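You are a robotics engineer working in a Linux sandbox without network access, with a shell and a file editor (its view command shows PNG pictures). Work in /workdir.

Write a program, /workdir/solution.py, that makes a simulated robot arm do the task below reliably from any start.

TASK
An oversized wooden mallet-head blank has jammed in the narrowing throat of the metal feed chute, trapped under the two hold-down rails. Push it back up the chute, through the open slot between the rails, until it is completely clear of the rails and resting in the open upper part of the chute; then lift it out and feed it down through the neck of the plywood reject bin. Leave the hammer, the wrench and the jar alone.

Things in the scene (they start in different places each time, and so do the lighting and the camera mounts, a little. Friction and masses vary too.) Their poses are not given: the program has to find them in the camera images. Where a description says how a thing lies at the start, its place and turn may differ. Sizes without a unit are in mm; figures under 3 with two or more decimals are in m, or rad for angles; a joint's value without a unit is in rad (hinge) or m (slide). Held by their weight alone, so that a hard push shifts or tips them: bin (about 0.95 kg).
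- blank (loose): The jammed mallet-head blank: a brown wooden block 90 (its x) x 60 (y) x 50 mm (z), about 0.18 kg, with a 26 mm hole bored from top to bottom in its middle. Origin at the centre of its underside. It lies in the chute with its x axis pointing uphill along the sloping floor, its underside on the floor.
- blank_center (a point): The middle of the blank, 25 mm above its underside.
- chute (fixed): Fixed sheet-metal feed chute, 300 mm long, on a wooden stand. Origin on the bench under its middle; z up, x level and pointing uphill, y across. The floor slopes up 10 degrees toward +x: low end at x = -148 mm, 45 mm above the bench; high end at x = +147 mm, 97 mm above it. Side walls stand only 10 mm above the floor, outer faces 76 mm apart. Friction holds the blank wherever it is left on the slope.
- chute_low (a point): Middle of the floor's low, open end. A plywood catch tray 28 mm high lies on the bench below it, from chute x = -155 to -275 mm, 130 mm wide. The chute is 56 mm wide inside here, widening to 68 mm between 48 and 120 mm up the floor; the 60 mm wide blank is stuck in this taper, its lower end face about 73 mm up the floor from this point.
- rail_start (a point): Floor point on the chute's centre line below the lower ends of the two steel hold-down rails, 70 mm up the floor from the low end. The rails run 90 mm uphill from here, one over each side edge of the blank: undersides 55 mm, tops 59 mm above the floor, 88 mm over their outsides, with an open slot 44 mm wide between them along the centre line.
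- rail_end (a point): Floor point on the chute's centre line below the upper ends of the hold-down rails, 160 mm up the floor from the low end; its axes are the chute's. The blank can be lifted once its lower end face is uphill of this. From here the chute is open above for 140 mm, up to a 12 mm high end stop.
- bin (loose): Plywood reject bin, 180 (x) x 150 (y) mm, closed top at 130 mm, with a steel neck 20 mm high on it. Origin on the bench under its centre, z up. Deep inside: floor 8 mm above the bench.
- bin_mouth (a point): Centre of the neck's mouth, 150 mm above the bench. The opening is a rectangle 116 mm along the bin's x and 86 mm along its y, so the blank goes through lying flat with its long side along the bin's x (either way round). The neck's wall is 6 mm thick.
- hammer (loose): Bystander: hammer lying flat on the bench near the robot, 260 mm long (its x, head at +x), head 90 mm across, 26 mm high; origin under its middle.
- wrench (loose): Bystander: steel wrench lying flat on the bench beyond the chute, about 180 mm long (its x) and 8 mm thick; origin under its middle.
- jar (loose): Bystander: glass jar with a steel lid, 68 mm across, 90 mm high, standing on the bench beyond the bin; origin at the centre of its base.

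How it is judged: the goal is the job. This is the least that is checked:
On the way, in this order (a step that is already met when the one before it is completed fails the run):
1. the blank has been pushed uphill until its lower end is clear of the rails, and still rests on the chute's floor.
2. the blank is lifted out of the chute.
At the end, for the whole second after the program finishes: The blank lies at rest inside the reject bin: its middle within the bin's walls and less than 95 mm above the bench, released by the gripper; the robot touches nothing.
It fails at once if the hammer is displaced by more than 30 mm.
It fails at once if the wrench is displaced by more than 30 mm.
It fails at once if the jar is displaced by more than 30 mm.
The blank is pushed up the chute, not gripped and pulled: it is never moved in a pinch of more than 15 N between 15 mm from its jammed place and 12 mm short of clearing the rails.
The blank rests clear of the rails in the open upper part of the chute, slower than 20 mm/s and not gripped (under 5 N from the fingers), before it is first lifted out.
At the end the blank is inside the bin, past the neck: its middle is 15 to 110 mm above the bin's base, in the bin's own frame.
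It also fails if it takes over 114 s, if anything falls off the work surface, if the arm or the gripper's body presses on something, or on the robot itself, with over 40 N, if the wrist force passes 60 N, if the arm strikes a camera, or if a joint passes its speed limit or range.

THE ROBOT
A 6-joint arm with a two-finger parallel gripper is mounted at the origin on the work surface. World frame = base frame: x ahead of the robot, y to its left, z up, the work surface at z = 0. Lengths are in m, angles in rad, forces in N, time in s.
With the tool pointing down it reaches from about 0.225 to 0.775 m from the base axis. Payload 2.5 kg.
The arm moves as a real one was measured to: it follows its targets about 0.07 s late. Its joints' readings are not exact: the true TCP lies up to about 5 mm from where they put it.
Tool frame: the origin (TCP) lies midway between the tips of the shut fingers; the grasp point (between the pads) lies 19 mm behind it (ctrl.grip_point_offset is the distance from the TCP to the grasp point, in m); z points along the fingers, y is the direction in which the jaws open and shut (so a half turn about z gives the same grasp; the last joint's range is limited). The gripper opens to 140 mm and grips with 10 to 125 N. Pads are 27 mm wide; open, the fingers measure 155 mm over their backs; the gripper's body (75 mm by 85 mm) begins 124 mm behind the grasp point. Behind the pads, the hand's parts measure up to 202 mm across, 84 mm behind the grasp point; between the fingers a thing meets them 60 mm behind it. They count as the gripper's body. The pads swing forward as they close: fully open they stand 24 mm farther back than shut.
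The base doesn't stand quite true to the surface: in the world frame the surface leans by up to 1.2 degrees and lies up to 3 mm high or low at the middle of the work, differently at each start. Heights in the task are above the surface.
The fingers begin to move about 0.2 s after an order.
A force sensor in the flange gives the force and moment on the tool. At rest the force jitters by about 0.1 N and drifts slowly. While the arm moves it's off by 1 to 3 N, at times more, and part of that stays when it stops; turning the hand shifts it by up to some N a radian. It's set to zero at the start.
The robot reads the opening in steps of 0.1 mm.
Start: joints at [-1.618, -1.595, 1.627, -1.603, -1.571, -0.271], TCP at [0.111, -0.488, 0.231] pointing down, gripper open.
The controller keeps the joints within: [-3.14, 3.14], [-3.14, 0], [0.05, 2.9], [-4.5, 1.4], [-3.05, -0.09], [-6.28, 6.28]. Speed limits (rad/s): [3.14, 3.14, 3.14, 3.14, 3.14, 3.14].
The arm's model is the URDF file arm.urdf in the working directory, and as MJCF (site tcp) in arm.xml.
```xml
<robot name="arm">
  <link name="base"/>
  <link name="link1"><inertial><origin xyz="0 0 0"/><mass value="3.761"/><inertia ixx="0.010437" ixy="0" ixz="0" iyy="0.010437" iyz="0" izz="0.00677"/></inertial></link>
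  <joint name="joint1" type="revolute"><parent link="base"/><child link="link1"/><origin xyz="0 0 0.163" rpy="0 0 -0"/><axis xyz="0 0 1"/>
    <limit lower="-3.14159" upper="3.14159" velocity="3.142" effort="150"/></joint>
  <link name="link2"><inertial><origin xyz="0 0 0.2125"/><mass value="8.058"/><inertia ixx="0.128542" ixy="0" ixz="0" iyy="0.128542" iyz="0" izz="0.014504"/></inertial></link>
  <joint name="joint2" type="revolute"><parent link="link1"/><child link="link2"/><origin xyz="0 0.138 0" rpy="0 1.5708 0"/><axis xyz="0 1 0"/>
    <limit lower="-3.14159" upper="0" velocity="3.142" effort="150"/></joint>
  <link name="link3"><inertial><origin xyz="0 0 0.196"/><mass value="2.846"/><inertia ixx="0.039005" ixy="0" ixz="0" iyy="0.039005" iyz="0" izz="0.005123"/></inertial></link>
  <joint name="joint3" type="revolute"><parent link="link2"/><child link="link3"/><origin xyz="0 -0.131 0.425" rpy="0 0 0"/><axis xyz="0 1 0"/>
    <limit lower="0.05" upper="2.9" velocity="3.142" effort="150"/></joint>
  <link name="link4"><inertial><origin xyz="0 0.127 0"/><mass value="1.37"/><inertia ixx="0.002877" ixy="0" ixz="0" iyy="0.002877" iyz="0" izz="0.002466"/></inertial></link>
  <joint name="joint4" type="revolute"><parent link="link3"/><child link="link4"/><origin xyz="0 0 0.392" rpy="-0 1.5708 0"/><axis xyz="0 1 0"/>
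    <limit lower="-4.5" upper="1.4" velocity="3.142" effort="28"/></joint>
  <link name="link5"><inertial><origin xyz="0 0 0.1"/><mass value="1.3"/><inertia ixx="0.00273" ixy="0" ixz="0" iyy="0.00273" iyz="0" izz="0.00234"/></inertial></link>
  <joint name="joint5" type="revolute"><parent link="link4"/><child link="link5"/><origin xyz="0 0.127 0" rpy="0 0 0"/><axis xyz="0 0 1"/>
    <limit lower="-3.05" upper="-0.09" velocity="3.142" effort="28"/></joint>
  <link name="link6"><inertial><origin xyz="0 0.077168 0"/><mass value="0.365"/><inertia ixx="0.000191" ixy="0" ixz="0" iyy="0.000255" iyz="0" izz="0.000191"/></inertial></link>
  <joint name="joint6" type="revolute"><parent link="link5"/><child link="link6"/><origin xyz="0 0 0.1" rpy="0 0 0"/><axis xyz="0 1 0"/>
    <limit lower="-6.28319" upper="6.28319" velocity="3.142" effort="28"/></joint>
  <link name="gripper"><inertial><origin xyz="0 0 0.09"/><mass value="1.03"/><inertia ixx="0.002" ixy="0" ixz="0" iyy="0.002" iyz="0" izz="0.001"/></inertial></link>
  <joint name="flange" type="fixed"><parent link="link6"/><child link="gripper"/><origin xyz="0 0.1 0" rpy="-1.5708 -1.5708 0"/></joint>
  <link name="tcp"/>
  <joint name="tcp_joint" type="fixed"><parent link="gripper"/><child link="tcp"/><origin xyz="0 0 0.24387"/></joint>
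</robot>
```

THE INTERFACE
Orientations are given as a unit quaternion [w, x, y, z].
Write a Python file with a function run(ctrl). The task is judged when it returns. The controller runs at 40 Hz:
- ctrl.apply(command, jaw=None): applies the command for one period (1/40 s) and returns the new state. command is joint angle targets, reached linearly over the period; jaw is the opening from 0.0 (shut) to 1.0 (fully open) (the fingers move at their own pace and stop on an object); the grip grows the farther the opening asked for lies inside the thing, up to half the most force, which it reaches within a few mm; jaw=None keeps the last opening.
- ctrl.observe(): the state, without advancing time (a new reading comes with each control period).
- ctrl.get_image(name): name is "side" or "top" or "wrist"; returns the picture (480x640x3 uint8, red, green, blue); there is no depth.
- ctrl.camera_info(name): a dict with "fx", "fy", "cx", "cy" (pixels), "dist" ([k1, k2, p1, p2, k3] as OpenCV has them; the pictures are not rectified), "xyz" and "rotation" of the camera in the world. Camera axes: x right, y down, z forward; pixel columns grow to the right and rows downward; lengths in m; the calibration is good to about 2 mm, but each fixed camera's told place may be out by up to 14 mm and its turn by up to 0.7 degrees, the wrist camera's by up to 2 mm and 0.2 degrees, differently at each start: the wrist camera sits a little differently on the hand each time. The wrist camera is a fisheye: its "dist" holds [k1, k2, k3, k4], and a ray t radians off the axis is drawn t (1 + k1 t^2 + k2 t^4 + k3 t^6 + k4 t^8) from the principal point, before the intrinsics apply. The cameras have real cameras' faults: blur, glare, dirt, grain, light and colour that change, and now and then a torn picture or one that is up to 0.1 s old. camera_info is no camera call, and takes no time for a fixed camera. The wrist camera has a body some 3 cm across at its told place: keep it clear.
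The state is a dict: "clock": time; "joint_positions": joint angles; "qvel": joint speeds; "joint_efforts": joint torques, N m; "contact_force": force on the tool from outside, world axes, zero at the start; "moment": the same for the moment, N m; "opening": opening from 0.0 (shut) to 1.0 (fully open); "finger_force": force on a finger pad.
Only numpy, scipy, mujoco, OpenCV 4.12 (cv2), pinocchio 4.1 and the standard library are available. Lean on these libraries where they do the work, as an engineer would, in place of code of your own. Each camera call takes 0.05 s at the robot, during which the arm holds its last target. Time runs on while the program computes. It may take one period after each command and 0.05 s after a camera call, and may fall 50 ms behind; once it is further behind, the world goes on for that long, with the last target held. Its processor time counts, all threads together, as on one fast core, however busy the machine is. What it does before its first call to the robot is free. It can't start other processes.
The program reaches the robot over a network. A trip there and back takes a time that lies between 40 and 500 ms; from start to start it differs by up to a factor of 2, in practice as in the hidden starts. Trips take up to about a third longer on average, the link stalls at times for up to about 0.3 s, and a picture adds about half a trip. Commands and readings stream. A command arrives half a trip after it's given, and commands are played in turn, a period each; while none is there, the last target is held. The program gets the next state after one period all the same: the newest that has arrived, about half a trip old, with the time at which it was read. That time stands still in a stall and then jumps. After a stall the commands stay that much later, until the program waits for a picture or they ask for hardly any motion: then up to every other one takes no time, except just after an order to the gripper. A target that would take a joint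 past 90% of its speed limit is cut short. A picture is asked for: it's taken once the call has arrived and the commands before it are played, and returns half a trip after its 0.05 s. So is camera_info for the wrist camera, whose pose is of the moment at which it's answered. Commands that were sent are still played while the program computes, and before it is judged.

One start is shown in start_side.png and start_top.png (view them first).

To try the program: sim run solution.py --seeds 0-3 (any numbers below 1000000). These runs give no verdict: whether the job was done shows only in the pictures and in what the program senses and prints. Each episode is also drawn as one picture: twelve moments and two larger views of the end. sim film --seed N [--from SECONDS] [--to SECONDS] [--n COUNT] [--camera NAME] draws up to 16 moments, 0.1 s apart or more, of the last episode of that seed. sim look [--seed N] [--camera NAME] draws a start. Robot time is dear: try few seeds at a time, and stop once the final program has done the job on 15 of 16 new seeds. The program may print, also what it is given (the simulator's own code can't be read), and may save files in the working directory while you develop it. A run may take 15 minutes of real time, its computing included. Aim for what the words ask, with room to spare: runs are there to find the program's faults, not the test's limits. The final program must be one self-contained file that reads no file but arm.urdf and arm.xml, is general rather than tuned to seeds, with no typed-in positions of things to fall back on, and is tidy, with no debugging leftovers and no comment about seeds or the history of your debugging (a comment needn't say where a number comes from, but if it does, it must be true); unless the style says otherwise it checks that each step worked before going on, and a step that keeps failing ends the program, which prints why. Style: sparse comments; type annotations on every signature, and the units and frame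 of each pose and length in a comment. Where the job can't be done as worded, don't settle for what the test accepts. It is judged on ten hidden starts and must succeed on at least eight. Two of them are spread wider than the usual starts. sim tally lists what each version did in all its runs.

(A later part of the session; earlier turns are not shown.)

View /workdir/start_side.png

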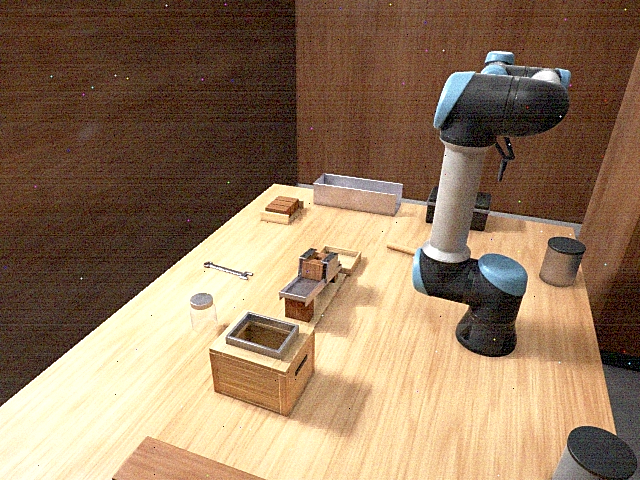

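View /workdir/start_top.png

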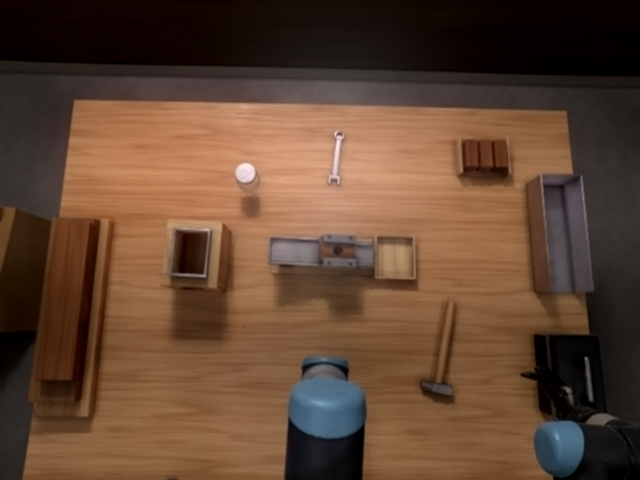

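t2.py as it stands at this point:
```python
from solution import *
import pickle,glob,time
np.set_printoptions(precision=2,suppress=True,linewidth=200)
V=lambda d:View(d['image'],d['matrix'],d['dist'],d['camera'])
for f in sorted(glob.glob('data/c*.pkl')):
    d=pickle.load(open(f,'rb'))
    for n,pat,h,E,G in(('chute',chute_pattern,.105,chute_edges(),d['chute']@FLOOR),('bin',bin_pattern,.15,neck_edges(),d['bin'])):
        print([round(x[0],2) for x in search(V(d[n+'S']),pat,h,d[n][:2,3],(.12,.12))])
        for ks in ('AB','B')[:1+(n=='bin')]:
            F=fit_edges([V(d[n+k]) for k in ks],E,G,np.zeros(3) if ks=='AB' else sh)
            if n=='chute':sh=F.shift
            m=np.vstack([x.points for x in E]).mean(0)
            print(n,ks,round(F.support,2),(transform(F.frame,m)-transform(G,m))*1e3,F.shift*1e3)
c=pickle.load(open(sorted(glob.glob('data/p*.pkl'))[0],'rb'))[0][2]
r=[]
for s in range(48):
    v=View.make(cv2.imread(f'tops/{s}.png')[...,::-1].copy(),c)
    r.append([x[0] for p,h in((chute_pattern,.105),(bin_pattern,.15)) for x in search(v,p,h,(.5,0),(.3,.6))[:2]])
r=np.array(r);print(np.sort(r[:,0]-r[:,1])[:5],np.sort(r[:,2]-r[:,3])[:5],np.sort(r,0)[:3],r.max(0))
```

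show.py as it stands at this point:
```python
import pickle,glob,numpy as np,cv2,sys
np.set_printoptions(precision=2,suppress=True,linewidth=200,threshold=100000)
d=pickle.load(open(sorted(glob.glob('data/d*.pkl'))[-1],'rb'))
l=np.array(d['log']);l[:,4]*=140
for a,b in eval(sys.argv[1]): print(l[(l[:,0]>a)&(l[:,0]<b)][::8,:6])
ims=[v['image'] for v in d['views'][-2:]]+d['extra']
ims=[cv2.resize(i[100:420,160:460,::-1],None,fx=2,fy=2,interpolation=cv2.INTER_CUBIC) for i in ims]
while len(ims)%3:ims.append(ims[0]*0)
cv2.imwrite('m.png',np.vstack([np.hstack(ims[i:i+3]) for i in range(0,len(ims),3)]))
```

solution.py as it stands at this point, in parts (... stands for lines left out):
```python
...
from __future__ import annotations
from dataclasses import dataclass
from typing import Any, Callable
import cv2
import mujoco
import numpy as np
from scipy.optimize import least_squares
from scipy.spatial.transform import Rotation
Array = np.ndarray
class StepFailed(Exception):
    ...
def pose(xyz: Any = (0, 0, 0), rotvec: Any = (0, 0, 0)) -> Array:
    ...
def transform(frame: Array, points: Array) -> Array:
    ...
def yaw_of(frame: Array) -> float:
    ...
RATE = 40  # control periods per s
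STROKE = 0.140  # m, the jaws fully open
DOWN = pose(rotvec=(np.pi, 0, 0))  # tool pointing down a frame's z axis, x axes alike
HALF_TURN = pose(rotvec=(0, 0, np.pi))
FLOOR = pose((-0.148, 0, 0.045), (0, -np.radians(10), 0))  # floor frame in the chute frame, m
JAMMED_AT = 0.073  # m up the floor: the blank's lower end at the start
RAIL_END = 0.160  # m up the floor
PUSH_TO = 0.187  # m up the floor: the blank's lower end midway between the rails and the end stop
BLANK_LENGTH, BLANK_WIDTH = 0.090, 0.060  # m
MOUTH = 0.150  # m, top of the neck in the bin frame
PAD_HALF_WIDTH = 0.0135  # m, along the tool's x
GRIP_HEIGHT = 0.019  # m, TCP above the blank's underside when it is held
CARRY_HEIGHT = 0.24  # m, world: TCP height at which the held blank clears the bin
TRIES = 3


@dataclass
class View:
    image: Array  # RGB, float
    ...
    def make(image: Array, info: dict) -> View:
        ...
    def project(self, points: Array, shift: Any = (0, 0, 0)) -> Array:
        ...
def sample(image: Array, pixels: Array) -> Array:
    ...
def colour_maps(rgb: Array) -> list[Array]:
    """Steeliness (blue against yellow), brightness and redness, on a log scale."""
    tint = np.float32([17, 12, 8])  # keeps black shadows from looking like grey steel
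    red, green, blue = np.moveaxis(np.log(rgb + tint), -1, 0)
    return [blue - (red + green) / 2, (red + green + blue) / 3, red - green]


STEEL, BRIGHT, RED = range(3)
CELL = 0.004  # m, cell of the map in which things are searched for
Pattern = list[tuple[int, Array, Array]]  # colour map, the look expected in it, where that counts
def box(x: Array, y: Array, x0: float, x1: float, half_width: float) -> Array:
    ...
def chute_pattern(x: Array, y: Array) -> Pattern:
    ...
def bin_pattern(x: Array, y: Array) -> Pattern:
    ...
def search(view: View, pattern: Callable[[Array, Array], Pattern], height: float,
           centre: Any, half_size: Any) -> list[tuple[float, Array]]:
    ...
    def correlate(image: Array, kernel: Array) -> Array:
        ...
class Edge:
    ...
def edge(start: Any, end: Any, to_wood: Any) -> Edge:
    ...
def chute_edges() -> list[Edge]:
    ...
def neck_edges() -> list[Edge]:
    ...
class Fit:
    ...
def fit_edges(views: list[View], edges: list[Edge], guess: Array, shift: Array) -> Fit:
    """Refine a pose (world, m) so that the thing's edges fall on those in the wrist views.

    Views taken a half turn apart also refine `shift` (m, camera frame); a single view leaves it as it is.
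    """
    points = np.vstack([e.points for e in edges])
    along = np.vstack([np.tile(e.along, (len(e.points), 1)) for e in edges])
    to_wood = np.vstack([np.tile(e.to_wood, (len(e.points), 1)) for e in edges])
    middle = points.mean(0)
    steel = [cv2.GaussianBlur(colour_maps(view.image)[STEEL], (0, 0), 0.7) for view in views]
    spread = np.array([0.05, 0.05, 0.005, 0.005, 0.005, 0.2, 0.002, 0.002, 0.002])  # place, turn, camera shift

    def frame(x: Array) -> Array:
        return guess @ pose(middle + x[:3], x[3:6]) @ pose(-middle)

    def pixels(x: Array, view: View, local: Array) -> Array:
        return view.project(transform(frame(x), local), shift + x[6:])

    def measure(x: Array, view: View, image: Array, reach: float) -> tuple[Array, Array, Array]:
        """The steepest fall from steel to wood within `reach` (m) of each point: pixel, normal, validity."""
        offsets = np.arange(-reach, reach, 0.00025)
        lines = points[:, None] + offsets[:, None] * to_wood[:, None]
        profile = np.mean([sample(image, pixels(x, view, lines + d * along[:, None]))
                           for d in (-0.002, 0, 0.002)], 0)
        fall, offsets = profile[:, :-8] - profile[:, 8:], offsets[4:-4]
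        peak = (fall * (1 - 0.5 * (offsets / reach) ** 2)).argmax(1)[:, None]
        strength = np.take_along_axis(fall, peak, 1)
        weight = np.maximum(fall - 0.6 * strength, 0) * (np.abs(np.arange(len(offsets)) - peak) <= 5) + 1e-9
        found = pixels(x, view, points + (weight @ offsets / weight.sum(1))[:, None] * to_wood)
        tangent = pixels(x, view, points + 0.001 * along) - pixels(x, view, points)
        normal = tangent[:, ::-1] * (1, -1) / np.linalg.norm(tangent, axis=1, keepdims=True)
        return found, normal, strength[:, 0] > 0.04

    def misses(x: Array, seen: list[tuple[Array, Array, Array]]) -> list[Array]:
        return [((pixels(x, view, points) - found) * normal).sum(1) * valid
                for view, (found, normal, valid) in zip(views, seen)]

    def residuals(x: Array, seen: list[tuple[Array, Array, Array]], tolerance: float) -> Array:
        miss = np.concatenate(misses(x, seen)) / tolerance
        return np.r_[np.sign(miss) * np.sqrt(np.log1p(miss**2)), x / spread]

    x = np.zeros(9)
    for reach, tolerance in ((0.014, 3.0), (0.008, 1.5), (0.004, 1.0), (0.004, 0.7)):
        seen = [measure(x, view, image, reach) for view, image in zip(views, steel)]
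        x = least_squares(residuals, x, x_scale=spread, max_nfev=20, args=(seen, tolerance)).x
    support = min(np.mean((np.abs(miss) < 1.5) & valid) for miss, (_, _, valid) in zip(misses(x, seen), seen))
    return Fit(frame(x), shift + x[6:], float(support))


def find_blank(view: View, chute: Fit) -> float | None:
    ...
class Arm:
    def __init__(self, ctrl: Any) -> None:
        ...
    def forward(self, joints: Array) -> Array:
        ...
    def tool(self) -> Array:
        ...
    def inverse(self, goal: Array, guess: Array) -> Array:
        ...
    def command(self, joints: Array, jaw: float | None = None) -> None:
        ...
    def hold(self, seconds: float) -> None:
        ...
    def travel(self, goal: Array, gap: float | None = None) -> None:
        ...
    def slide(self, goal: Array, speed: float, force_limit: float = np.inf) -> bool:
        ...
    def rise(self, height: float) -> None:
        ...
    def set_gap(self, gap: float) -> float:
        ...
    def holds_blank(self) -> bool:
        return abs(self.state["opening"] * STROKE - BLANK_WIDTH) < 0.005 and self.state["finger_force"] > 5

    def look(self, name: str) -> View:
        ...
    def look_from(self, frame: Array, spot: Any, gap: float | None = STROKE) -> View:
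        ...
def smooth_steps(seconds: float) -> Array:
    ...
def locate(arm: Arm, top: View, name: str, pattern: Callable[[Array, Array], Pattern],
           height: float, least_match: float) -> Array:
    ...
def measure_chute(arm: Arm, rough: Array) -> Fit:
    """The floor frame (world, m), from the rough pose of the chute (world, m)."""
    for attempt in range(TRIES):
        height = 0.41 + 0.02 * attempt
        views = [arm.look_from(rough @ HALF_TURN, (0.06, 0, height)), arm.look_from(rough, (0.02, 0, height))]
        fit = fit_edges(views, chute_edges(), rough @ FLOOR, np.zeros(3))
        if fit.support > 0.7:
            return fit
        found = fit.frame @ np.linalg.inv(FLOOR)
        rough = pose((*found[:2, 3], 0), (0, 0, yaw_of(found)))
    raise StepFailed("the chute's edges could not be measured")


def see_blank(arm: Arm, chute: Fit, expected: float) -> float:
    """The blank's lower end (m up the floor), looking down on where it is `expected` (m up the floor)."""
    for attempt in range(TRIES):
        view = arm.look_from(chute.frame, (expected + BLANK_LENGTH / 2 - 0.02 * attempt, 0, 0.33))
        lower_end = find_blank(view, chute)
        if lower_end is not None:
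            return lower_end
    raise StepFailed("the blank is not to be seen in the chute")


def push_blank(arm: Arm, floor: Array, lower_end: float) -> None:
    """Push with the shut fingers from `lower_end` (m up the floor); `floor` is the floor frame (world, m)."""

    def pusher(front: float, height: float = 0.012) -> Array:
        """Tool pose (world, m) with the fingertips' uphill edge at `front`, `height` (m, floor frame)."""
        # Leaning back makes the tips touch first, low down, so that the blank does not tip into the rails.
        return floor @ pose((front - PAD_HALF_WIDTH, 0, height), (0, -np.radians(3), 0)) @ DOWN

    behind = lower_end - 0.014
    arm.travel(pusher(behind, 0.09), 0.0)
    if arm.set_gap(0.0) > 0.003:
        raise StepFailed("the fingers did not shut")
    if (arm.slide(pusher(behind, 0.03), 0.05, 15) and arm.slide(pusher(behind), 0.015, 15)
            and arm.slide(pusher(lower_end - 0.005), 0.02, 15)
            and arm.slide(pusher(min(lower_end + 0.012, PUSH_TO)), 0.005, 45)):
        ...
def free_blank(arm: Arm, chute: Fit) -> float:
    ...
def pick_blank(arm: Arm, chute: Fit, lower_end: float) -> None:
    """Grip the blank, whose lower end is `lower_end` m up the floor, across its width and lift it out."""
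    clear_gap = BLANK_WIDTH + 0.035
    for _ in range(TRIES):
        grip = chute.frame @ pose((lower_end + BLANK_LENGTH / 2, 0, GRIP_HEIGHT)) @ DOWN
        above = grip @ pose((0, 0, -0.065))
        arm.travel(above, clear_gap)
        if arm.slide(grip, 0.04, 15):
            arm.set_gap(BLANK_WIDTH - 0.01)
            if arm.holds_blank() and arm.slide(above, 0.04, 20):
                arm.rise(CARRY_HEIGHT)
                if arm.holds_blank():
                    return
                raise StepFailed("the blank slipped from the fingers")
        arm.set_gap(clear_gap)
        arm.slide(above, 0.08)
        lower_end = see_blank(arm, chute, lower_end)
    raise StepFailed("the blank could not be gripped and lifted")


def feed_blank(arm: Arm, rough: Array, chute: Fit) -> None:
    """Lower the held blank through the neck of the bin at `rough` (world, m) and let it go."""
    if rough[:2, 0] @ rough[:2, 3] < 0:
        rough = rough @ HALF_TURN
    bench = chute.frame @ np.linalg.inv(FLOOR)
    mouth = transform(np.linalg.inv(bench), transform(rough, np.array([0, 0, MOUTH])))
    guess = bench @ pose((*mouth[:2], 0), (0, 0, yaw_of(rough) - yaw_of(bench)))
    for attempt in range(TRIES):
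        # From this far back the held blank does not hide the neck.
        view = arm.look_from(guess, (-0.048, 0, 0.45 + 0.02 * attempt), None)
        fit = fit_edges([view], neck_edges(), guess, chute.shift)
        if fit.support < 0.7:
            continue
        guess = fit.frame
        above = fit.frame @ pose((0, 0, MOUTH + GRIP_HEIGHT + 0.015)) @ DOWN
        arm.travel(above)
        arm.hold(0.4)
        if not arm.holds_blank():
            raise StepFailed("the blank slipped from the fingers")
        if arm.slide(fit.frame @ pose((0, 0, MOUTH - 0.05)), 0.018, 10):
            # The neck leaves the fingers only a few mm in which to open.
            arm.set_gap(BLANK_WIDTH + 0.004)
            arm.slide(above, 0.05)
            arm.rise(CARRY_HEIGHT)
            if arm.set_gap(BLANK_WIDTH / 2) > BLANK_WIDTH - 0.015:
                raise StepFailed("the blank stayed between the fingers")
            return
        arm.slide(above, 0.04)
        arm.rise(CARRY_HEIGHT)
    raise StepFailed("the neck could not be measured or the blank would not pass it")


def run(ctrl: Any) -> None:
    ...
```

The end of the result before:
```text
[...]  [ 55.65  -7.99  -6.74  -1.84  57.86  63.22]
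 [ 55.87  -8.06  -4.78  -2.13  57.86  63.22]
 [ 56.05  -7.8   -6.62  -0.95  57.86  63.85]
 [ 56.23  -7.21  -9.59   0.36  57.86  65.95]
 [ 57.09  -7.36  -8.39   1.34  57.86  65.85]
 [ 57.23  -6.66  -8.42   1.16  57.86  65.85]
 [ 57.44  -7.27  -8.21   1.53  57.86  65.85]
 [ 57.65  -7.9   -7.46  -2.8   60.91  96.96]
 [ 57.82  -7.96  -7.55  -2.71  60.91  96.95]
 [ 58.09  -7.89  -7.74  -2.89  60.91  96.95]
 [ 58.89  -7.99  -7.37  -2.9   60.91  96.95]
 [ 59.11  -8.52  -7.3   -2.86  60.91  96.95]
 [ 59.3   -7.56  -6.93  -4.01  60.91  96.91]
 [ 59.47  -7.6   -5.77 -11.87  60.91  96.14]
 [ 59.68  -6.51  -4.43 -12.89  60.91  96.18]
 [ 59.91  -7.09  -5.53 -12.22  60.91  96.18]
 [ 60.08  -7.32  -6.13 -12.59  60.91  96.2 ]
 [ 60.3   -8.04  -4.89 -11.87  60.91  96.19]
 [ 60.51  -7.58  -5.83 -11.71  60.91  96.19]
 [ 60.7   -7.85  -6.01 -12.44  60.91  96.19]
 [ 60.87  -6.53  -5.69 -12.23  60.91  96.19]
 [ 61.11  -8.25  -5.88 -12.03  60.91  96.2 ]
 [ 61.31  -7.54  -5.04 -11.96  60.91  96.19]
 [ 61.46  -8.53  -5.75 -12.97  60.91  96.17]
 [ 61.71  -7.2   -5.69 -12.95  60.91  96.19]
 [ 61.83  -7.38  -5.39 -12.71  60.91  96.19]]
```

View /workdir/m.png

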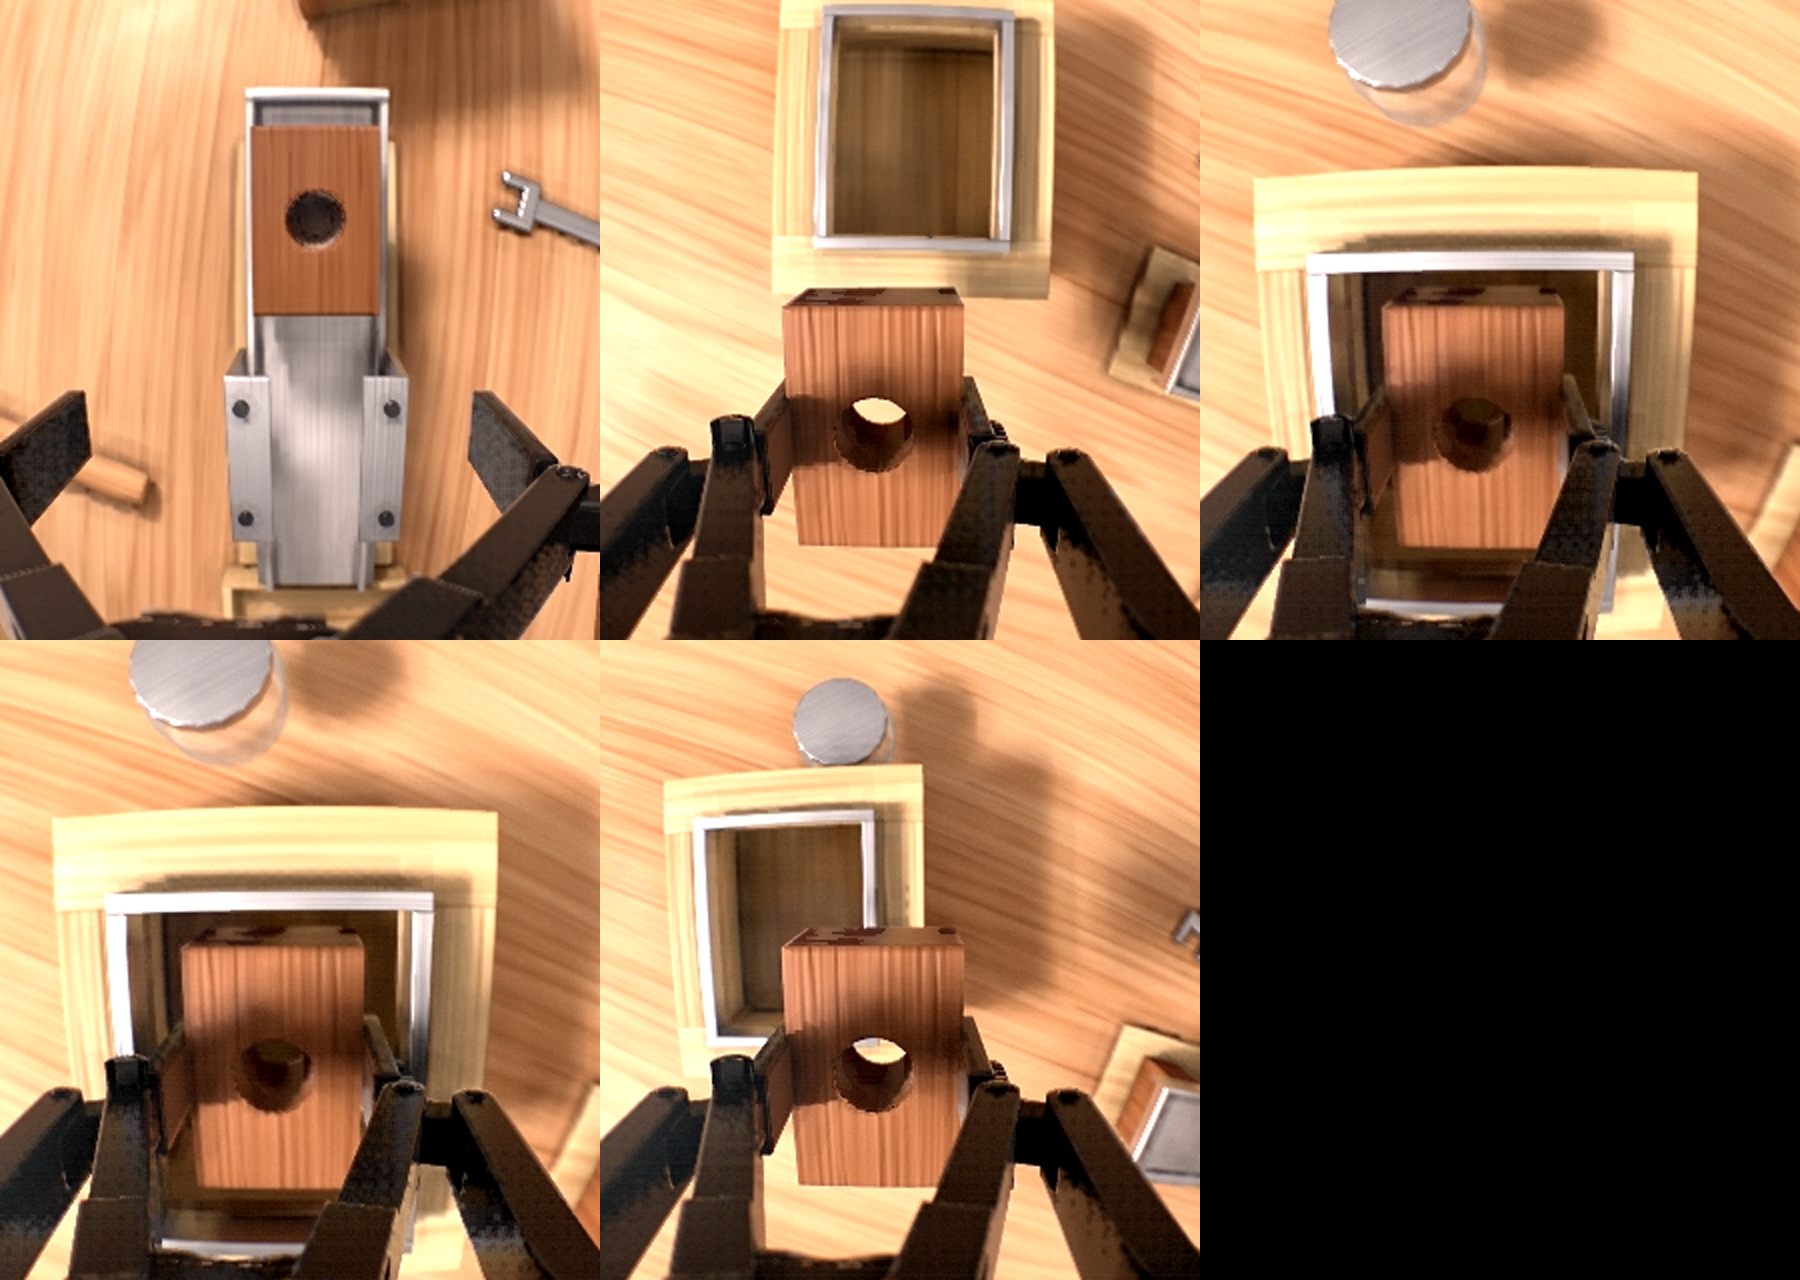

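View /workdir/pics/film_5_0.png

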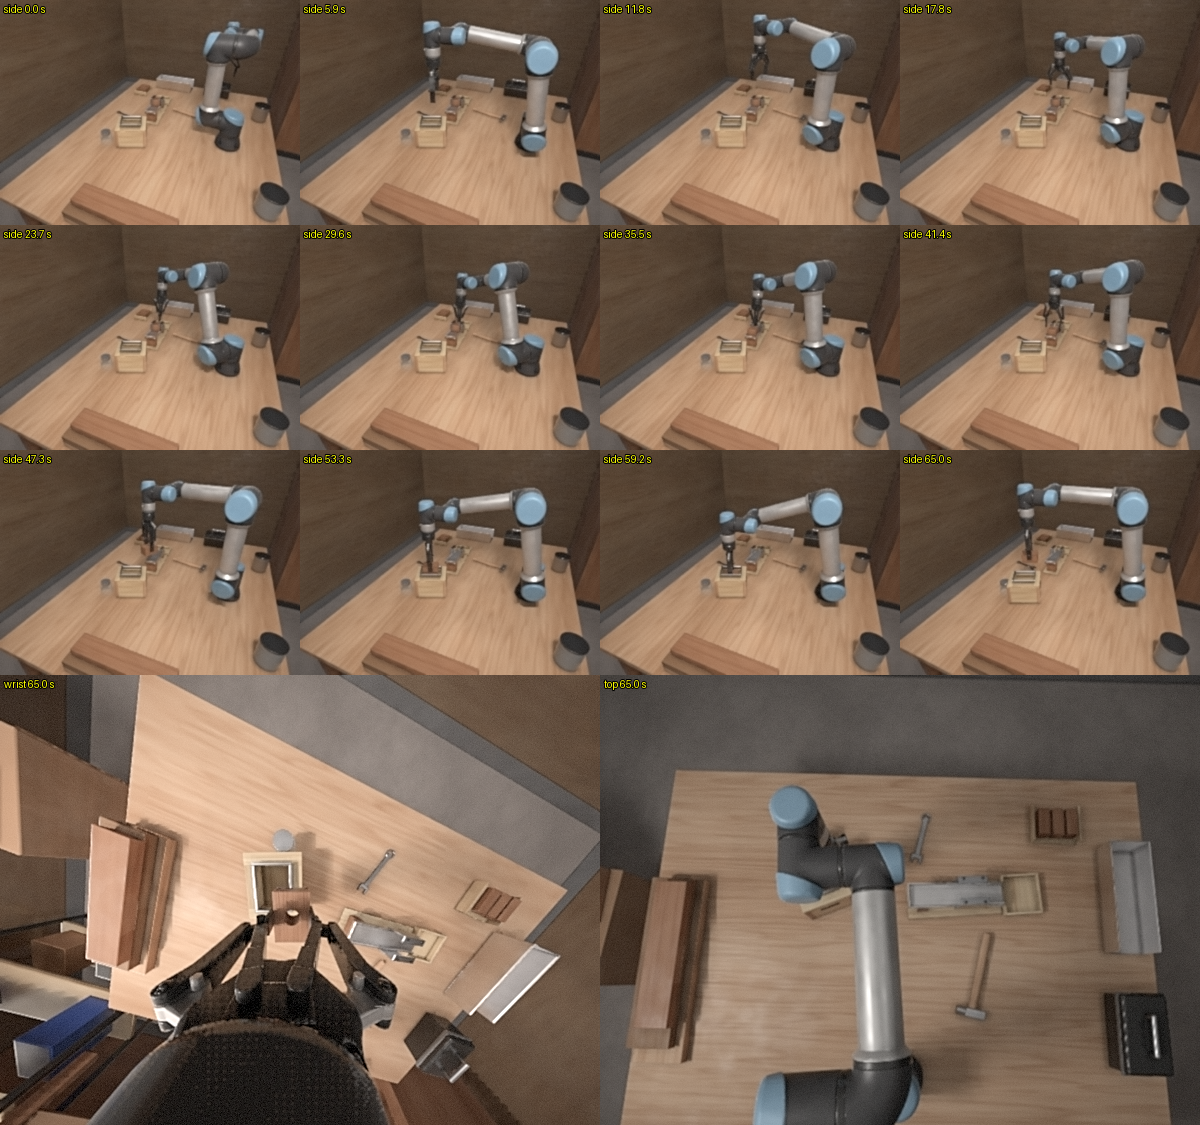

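```bash
cd /workdir; python - <<'EOF'
s=open('solution.py').read()
s=s.replace("np.float32([17, 12, 8])","np.float32([20, 12, 6])")
s=s.replace("""    steel = [cv2.GaussianBlur(colour_maps(view.image)[STEEL], (0, 0), 0.7) for view in views]
""","""    steel = [cv2.GaussianBlur(colour_maps(view.image)[STEEL], (0, 0), 0.7) for view in views]
    steel = [np.maximum(image, np.median(image[:240]) - 0.1) for image in steel]  # flatten all wood to the bench's level
""")
s=s.replace("GRIP_HEIGHT = 0.019","GRIP_HEIGHT = 0.024")
s=s.replace("CARRY_HEIGHT =","FEED_DEPTH = 0.028  # m, TCP below the mouth at release: higher up, the fingers are too thick for the neck\nCARRY_HEIGHT =")
a=s.index("    for attempt in range(TRIES):\n        # From this far");b=s.index("def run(")
s=s[:a]+'''    for attempt in range(TRIES):
        # From this far back the held blank does not hide the neck.
        view = arm.look_from(guess, (-0.04, 0, 0.45 + 0.02 * attempt), None)
        fit = fit_edges([view], neck_edges(), guess, chute.shift)
        if fit.support < 0.7 or abs(fit.frame[2, 3] - guess[2, 3]) > 0.012:
            continue
        guess = fit.frame
        above = fit.frame @ pose((0, 0, MOUTH + GRIP_HEIGHT + 0.015)) @ DOWN
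        arm.travel(above)
        arm.hold(0.4)
        if not arm.holds_blank():
            raise StepFailed("the blank slipped from the fingers")
        if arm.slide(fit.frame @ pose((0, 0, MOUTH - FEED_DEPTH)), 0.018, 10) and release(arm):
            arm.slide(above, 0.04)
            arm.rise(CARRY_HEIGHT)
            if arm.set_gap(BLANK_WIDTH / 2) > BLANK_WIDTH - 0.015:
                raise StepFailed("the blank stayed between the fingers")
            return
        arm.slide(above, 0.04)
        arm.rise(CARRY_HEIGHT)
    raise StepFailed("the neck could not be measured or the blank would not pass it")


'''+s[b:]
s=s.replace('''def feed_blank(''','''def release(arm: Arm) -> bool:
    """Open by the few mm that the neck leaves room for; if the fingers do not come free, grip again."""
    arm.set_gap(BLANK_WIDTH + 0.004)
    if arm.state["finger_force"] < 5:
        return True
    arm.set_gap(GRIP_GAP)
    return False


def feed_blank(''')
s=s.replace("arm.set_gap(BLANK_WIDTH - 0.01)","arm.set_gap(GRIP_GAP)").replace("GRIP_HEIGHT = 0.024","GRIP_GAP = BLANK_WIDTH - 0.010  # m, jaw order that grips the blank\nGRIP_HEIGHT = 0.024")
open('solution.py','w').write(s)
EOF
python t2.py; cat solution.py dbg_tail.py > dbg.py; sim run dbg.py --seeds 0;python show.py "[(50,61)]"
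```

View /workdir/m.png

```text
[0.81, 0.37, 0.33]
chute AB 1.0 [-2.15 -0.96 -3.76] [-1.26  1.9  -0.15]
[0.63, 0.31, 0.24]
bin AB 1.0 [-0.66  2.46  0.75] [-1.04  1.79  0.51]
bin B 1.0 [-0.66  2.68  1.24] [-1.25  1.86  0.05]
[0.8, 0.49, 0.34]
chute AB 1.0 [ 3.27 -1.71 -3.96] [-1.52 -0.05 -0.58]
[0.66, 0.26, 0.13]
bin AB 1.0 [-1.29  1.82 -6.08] [-1.31 -0.2  -1.04]
bin B 1.0 [-1.45  2.11 -5.82] [-1.52  0.15 -1.49]
[0.73, 0.43, 0.31]
chute AB 0.93 [-2.81 -1.57 -0.62] [0.07 1.38 0.26]
[0.63, 0.2, 0.19]
bin AB 1.0 [-1.74  0.53 -1.35] [-0.02  1.52  0.11]
bin B 1.0 [-1.59  0.43 -1.96] [ 0.07  1.45 -0.05]
[0.07 0.17 0.17 0.18 0.18] [0.15 0.16 0.17 0.17 0.18] [[0.46 0.39 0.54 0.29]
 [0.66 0.41 0.55 0.33]
 [0.7  0.44 0.56 0.33]] [0.85 0.58 0.74 0.47]
seed 0: ran (64.08 s, 1.65 s of it while the program computed)
  peaks (forces smoothed over 0.04 s; joint_speed as a share of its limit): {'wrist_N': 8.81, 'joint_speed': 0.67}
  printed:
    search [0.59, 0.39, 0.38] [0.57 0.19] 24
    search [0.7, 0.32, 0.21] [0.56 0.19] 24
    search [0.75, 0.55, 0.48] [ 0.54 -0.16] 96
    search [0.81, 0.41, 0.34] [ 0.54 -0.16] 96
    fit 0.96 d [ 1.85 -3.22 -1.29] rot [-0.01 -0.19 -0.42] shift [-0.64  0.01 -0.11]
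    blank 0.18700000000000014
    fit 1.0 d [-0.11  0.74  1.79] rot [ 0.01  0.12 -1.38] shift [-0.64 -0.06  0.17]
    The blank has been fed into the bin.
    gap0.0/0N 22s:2.9 24s:2.2 25s:1.8 26s:2.1 30s:2.6 34s:2.2 35s:3.0 40s:3.4 gap57.5/64N 43s:10.1 45s:3.0 51s:2.3 gap64.0/0N 58s:3.1 60s:2.6 gap29.9/0N
seed 0 drawn, picture: /workdir/pics/film_6_0.png
1 run
[[50.02 -8.49 -6.27 -2.1  57.52 63.3 ]
 [50.23 -8.21 -6.4  -1.94 57.52 63.3 ]
 [50.44 -8.86 -6.17 -2.28 57.52 63.3 ]
 [50.62 -9.84 -5.67 -1.44 57.52 63.3 ]
 [50.73 -8.02 -4.63 -0.61 57.52 63.3 ]
 [50.99 -7.04 -4.51 -2.97 57.52 63.29]
 [51.22 -5.87 -5.29 -2.22 57.52 63.29]
 [51.45 -8.02 -5.53 -2.63 57.52 63.28]
 [51.63 -7.64 -5.21 -2.52 57.52 63.28]
 [51.77 -7.87 -5.75 -2.1  57.52 63.28]
 [52.05 -8.43 -6.27 -3.39 57.52 63.28]
 [52.23 -7.99 -5.18 -2.84 57.52 63.28]
 [52.37 -8.23 -6.41 -3.29 57.52 63.28]
 [52.62 -7.57 -6.07 -2.41 57.52 63.28]
 [52.81 -7.29 -5.98 -2.37 57.52 63.28]
 [53.04 -8.03 -5.89 -2.53 57.52 63.28]
 [53.24 -6.77 -5.97 -2.45 57.52 63.28]
 [53.45 -8.44 -5.53 -0.62 57.52 63.28]
 [53.63 -7.85 -5.61 -2.09 57.52 63.28]
 [53.83 -8.72 -6.39 -2.32 57.52 63.28]
 [54.03 -8.1  -5.43 -1.34 57.52 63.28]
 [54.22 -7.84 -5.68 -2.4  57.52 63.28]
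 [54.42 -6.9  -4.9  -1.22 57.52 63.28]
 [54.63 -7.86 -6.17 -1.85 57.52 63.28]
 [54.83 -7.78 -5.75 -2.2  57.52 63.28]
 [55.02 -8.34 -6.22 -3.14 57.52 63.28]
 [55.23 -7.95 -5.65 -2.52 57.52 63.28]
 [56.07 -8.29 -6.76 -2.02 57.52 63.28]
 [56.23 -8.2  -6.86 -1.47 57.52 63.28]
 [56.46 -8.02 -6.3  -2.05 57.52 63.28]
 [56.65 -8.53 -5.88  0.31 63.96  0.  ]
 [56.87 -8.21 -6.58  0.26 63.96  0.  ]
 [57.08 -8.39 -6.43  0.02 63.96  0.  ]
 [57.22 -8.64 -6.39  0.32 63.96  0.  ]
 [58.11 -8.29 -6.13  0.17 63.96  0.  ]
 [58.33 -8.46 -6.04  0.39 63.96  0.  ]
 [58.47 -8.26 -6.34 -0.09 63.96  0.  ]
 [58.72 -8.3  -5.11 -0.92 63.96  0.  ]
 [58.92 -7.64 -4.89 -0.56 63.96  0.  ]
 [59.12 -8.23 -6.18 -0.61 63.96  0.  ]
 [59.31 -6.97 -5.47 -1.55 63.96  0.  ]
 [59.48 -7.35 -5.63 -0.66 63.96  0.  ]
 [59.69 -6.38 -4.66 -1.2  63.96  0.  ]
 [59.92 -7.52 -6.18 -0.89 63.96  0.  ]
 [60.08 -7.28 -6.27 -0.94 63.96  0.  ]
 [60.31 -7.96 -5.8  -0.4  63.96  0.  ]
 [60.52 -7.79 -6.1  -1.77 63.96  0.  ]
 [60.71 -7.57 -5.93 -1.06 63.96  0.  ]
 [60.87 -6.01 -5.26 -0.67 63.96  0.  ]]
```

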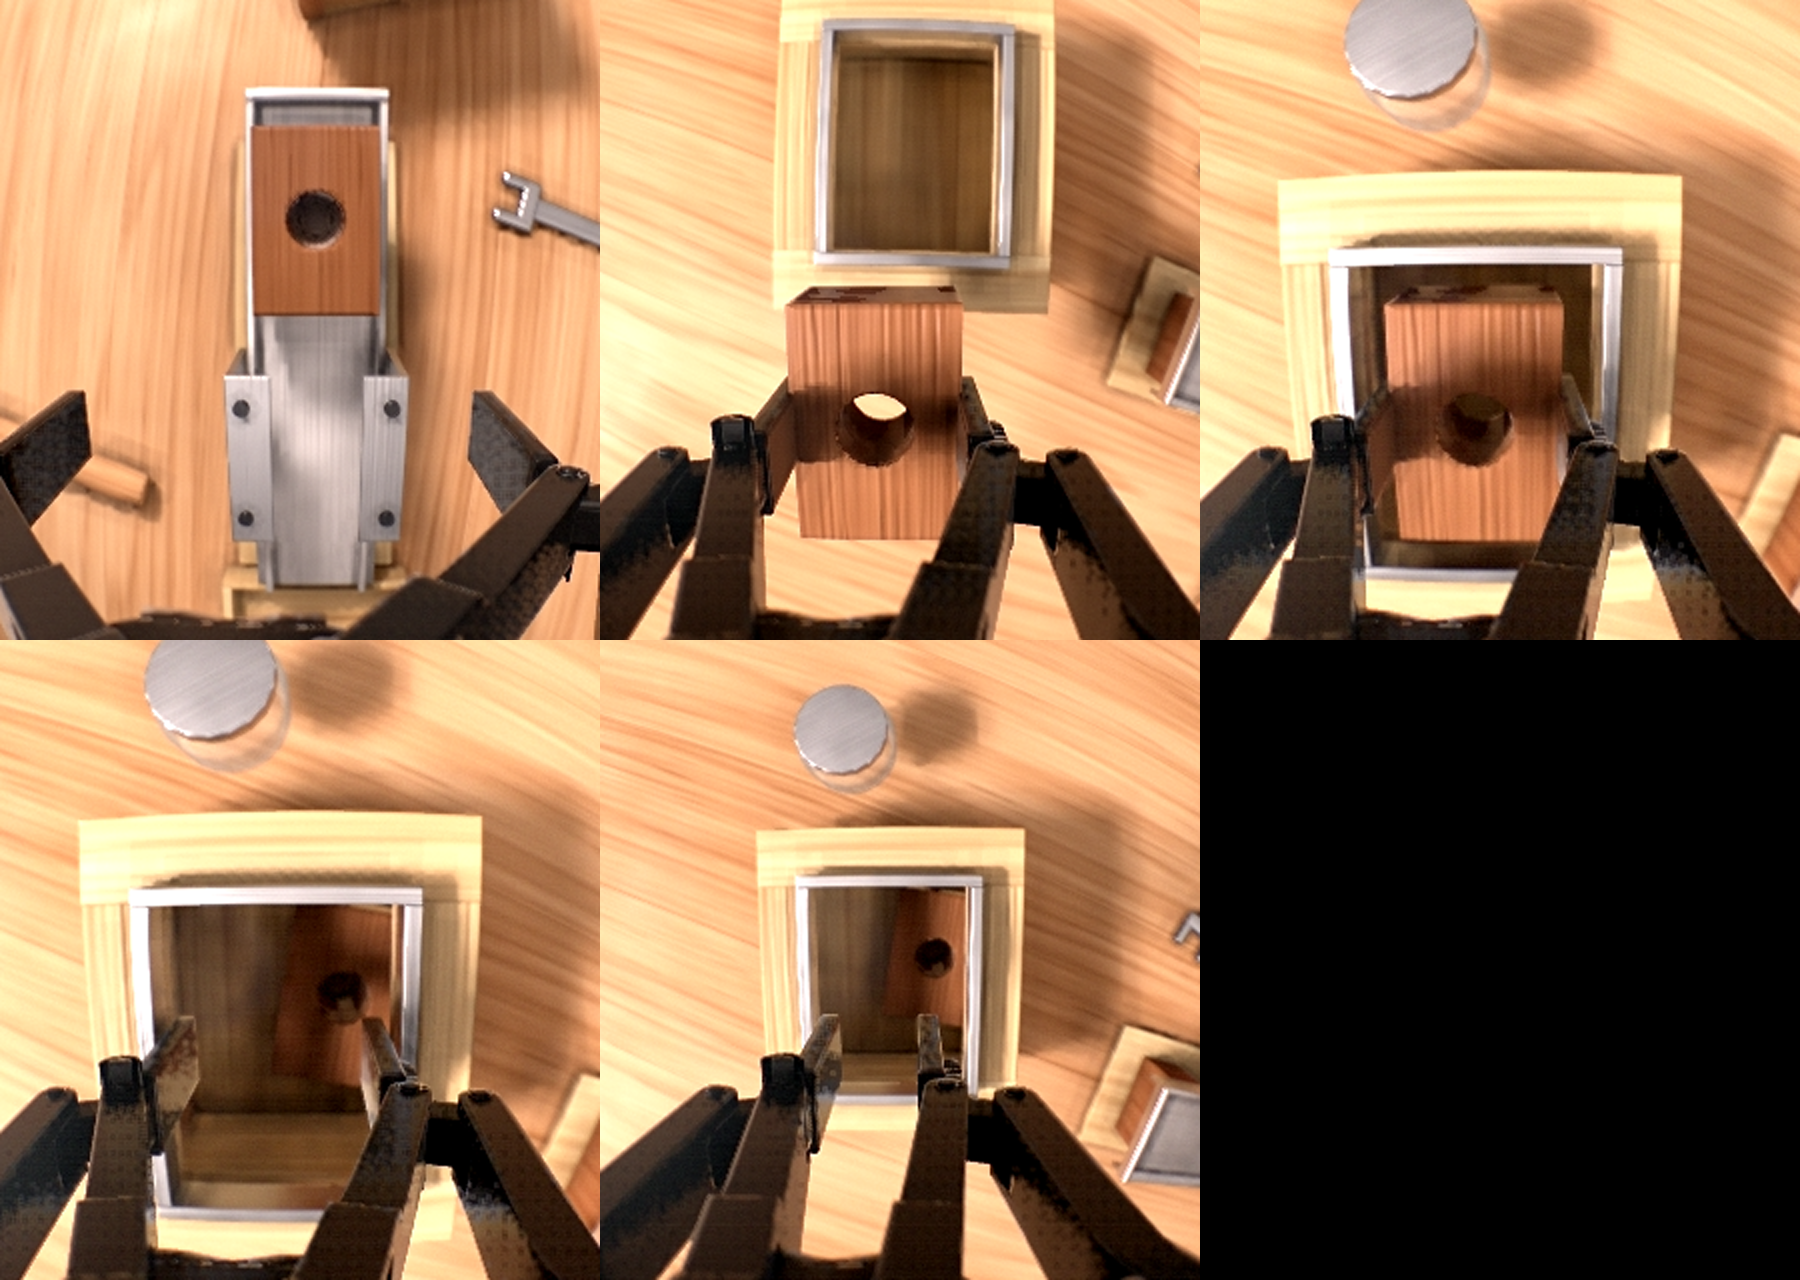

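```bash
cd /workdir; python - <<'EOF'
s=open('solution.py').read()
s=s.replace("""    steel = [np.maximum(image, np.median(image[:240]) - 0.1) for image in steel]  # flatten all wood to the bench's level
""","""    # Flatten darker woods to the bench's level, so that borders between woods do not count.
    steel = [np.maximum(image, np.median(image[:240]) - 0.1) for image in steel]
""")
s=s.replace("arm.slide(above, 0.04, 20)","arm.slide(above, 0.04, 30)").replace("BLANK_WIDTH) < 0.005","BLANK_WIDTH) < 0.006")
open('solution.py','w').write(s)
EOF
cat > ends.py <<'EOF'
import pickle,glob,numpy as np,cv2,sys
rows=[]
for f in sorted(glob.glob('data/d*.pkl'))[-int(sys.argv[1]):]:
    d=pickle.load(open(f,'rb'))
    ims=([v['image'] for v in d['views'][-2:]]+d['extra'])[-5:]
    while len(ims)<5:ims.append(ims[0]*0)
    rows.append(np.hstack([(255*(i[90:420,160:460,::-1]/255)**.65).astype(np.uint8) for i in ims]))
cv2.imwrite('m.png',np.vstack(rows))
EOF
cat solution.py dbg_tail.py > dbg.py; for s in 39 32 23 41; do sim run dbg.py --seeds $s; done; python ends.py 4
```

View /workdir/m.png

```text
seed 39: ran (78.17 s, 2.17 s of it while the program computed)
  peaks (forces smoothed over 0.04 s; joint_speed as a share of its limit): {'wrist_N': 10.75, 'joint_speed': 0.67}
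  printed:
    search [0.61, 0.39, 0.34] [0.51 0.21] 12
    search [0.63, 0.31, 0.24] [0.51 0.21] 12
    search [0.46, 0.41, 0.38] [0.57 0.22] -12
    search [0.45, 0.4, 0.38] [0.55 0.18] -78
    search [0.32, 0.28, 0.28] [ 0.33 -0.68] 0
    search [0.82, 0.41, 0.32] [ 0.46 -0.15] 84
    fit 1.0 d [-2.15 -0.86 -3.66] rot [-0.12 -0.63 -0.23] shift [-1.24  1.79 -0.16]
    blank 0.18700000000000014
    fit 1.0 d [-0.7   2.84  1.65] rot [ 0.02  0.01 -2.48] shift [-1.23  1.74  0.09]
    The blank has been fed into the bin.
    gap0.0/0N 35s:1.7 36s:2.0 38s:1.6 38s:2.3 42s:2.6 47s:2.0 47s:3.3 53s:3.0 gap57.5/64N 56s:10.9 58s:2.4 65s:2.4 gap64.0/0N 72s:2.2 74s:1.6 gap29.9/0N
seed 39 drawn, picture: /workdir/pics/film_7_39.png
1 run
seed 32: ran (68.34 s, 1.62 s of it while the program computed)
  peaks (forces smoothed over 0.04 s; joint_speed as a share of its limit): {'wrist_N': 10.45, 'joint_speed': 0.68}
  printed:
    search [0.65, 0.42, 0.32] [0.55 0.18] 0
    search [0.63, 0.2, 0.19] [0.55 0.16] 6
    search [0.78, 0.53, 0.51] [ 0.43 -0.14] 84
    search [0.73, 0.34, 0.33] [ 0.43 -0.16] 84
    fit 0.87 d [-2.86 -1.53 -0.47] rot [-0.2  -0.02  0.06] shift [0.07 1.35 0.27]
    blank 0.18600000000000014
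    fit 1.0 d [-1.71 -3.41 -1.13] rot [ 0.05  0.07 -3.38] shift [0.07 1.39 0.1 ]
    The blank has been fed into the bin.
    gap0.0/0N 25s:2.1 26s:2.5 28s:2.0 29s:2.8 33s:2.2 37s:1.4 38s:4.1 43s:2.9 gap57.5/63N 46s:11.1 48s:3.0 55s:2.5 gap64.0/0N 62s:2.5 64s:1.9 gap29.9/0N
seed 32 drawn, picture: /workdir/pics/film_8_32.png
1 run
seed 23: ran (63.38 s, 1.63 s of it while the program computed)
  peaks (forces smoothed over 0.04 s; joint_speed as a share of its limit): {'wrist_N': 8.16, 'joint_speed': 0.67}
  printed:
    search [0.58, 0.38, 0.36] [0.63 0.28] 168
    search [0.58, 0.18, 0.18] [0.62 0.3 ] 174
    search [0.73, 0.44, 0.41] [ 0.59 -0.06] 78
    search [0.78, 0.49, 0.37] [ 0.59 -0.05] 78
    fit 1.0 d [-2.42 -1.41  2.75] rot [-0.15 -0.35 -1.08] shift [-0.87  0.46  0.59]
    blank 0.18800000000000014
    fit 1.0 d [-0.37  0.23 -4.38] rot [-0.08 -0.   -2.6 ] shift [-0.87  0.61 -0.09]
    The blank has been fed into the bin.
    gap0.0/0N 22s:2.8 24s:1.9 25s:1.7 26s:2.3 30s:2.1 34s:1.2 35s:2.3 39s:3.7 gap57.3/65N 43s:9.3 45s:2.9 51s:3.0 gap64.0/0N 57s:2.1 59s:1.7 gap29.9/0N
seed 23 drawn, picture: /workdir/pics/film_9_23.png
1 run
seed 41: ran (63.95 s, 1.6 s of it while the program computed)
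  peaks (forces smoothed over 0.04 s; joint_speed as a share of its limit): {'wrist_N': 11.13, 'joint_speed': 0.67}
  printed:
    search [0.59, 0.39, 0.34] [0.53 0.4 ] 18
    search [0.57, 0.26, 0.19] [0.54 0.4 ] 24
    search [0.79, 0.43, 0.41] [0.48 0.  ] 102
    search [0.79, 0.49, 0.35] [ 0.5 -0. ] 102
    fit 1.0 d [ 0.31 -4.74  1.63] rot [ 0.06  0.24 -0.44] shift [-0.66  1.59  0.74]
    blank 0.18800000000000014
    fit 1.0 d [-5.55  1.91 -7.3 ] rot [-0.04  0.02 -3.12] shift [-0.66  1.84 -0.4 ]
    The blank has been fed into the bin.
    gap0.0/0N 22s:1.9 24s:2.4 25s:1.8 26s:3.4 30s:2.7 34s:1.7 35s:2.3 40s:2.2 gap57.3/63N 43s:10.5 45s:2.6 51s:2.7 gap64.0/0N 58s:2.2 60s:2.9 gap29.9/0N
seed 41 drawn, picture: /workdir/pics/film_10_41.png
1 run
```

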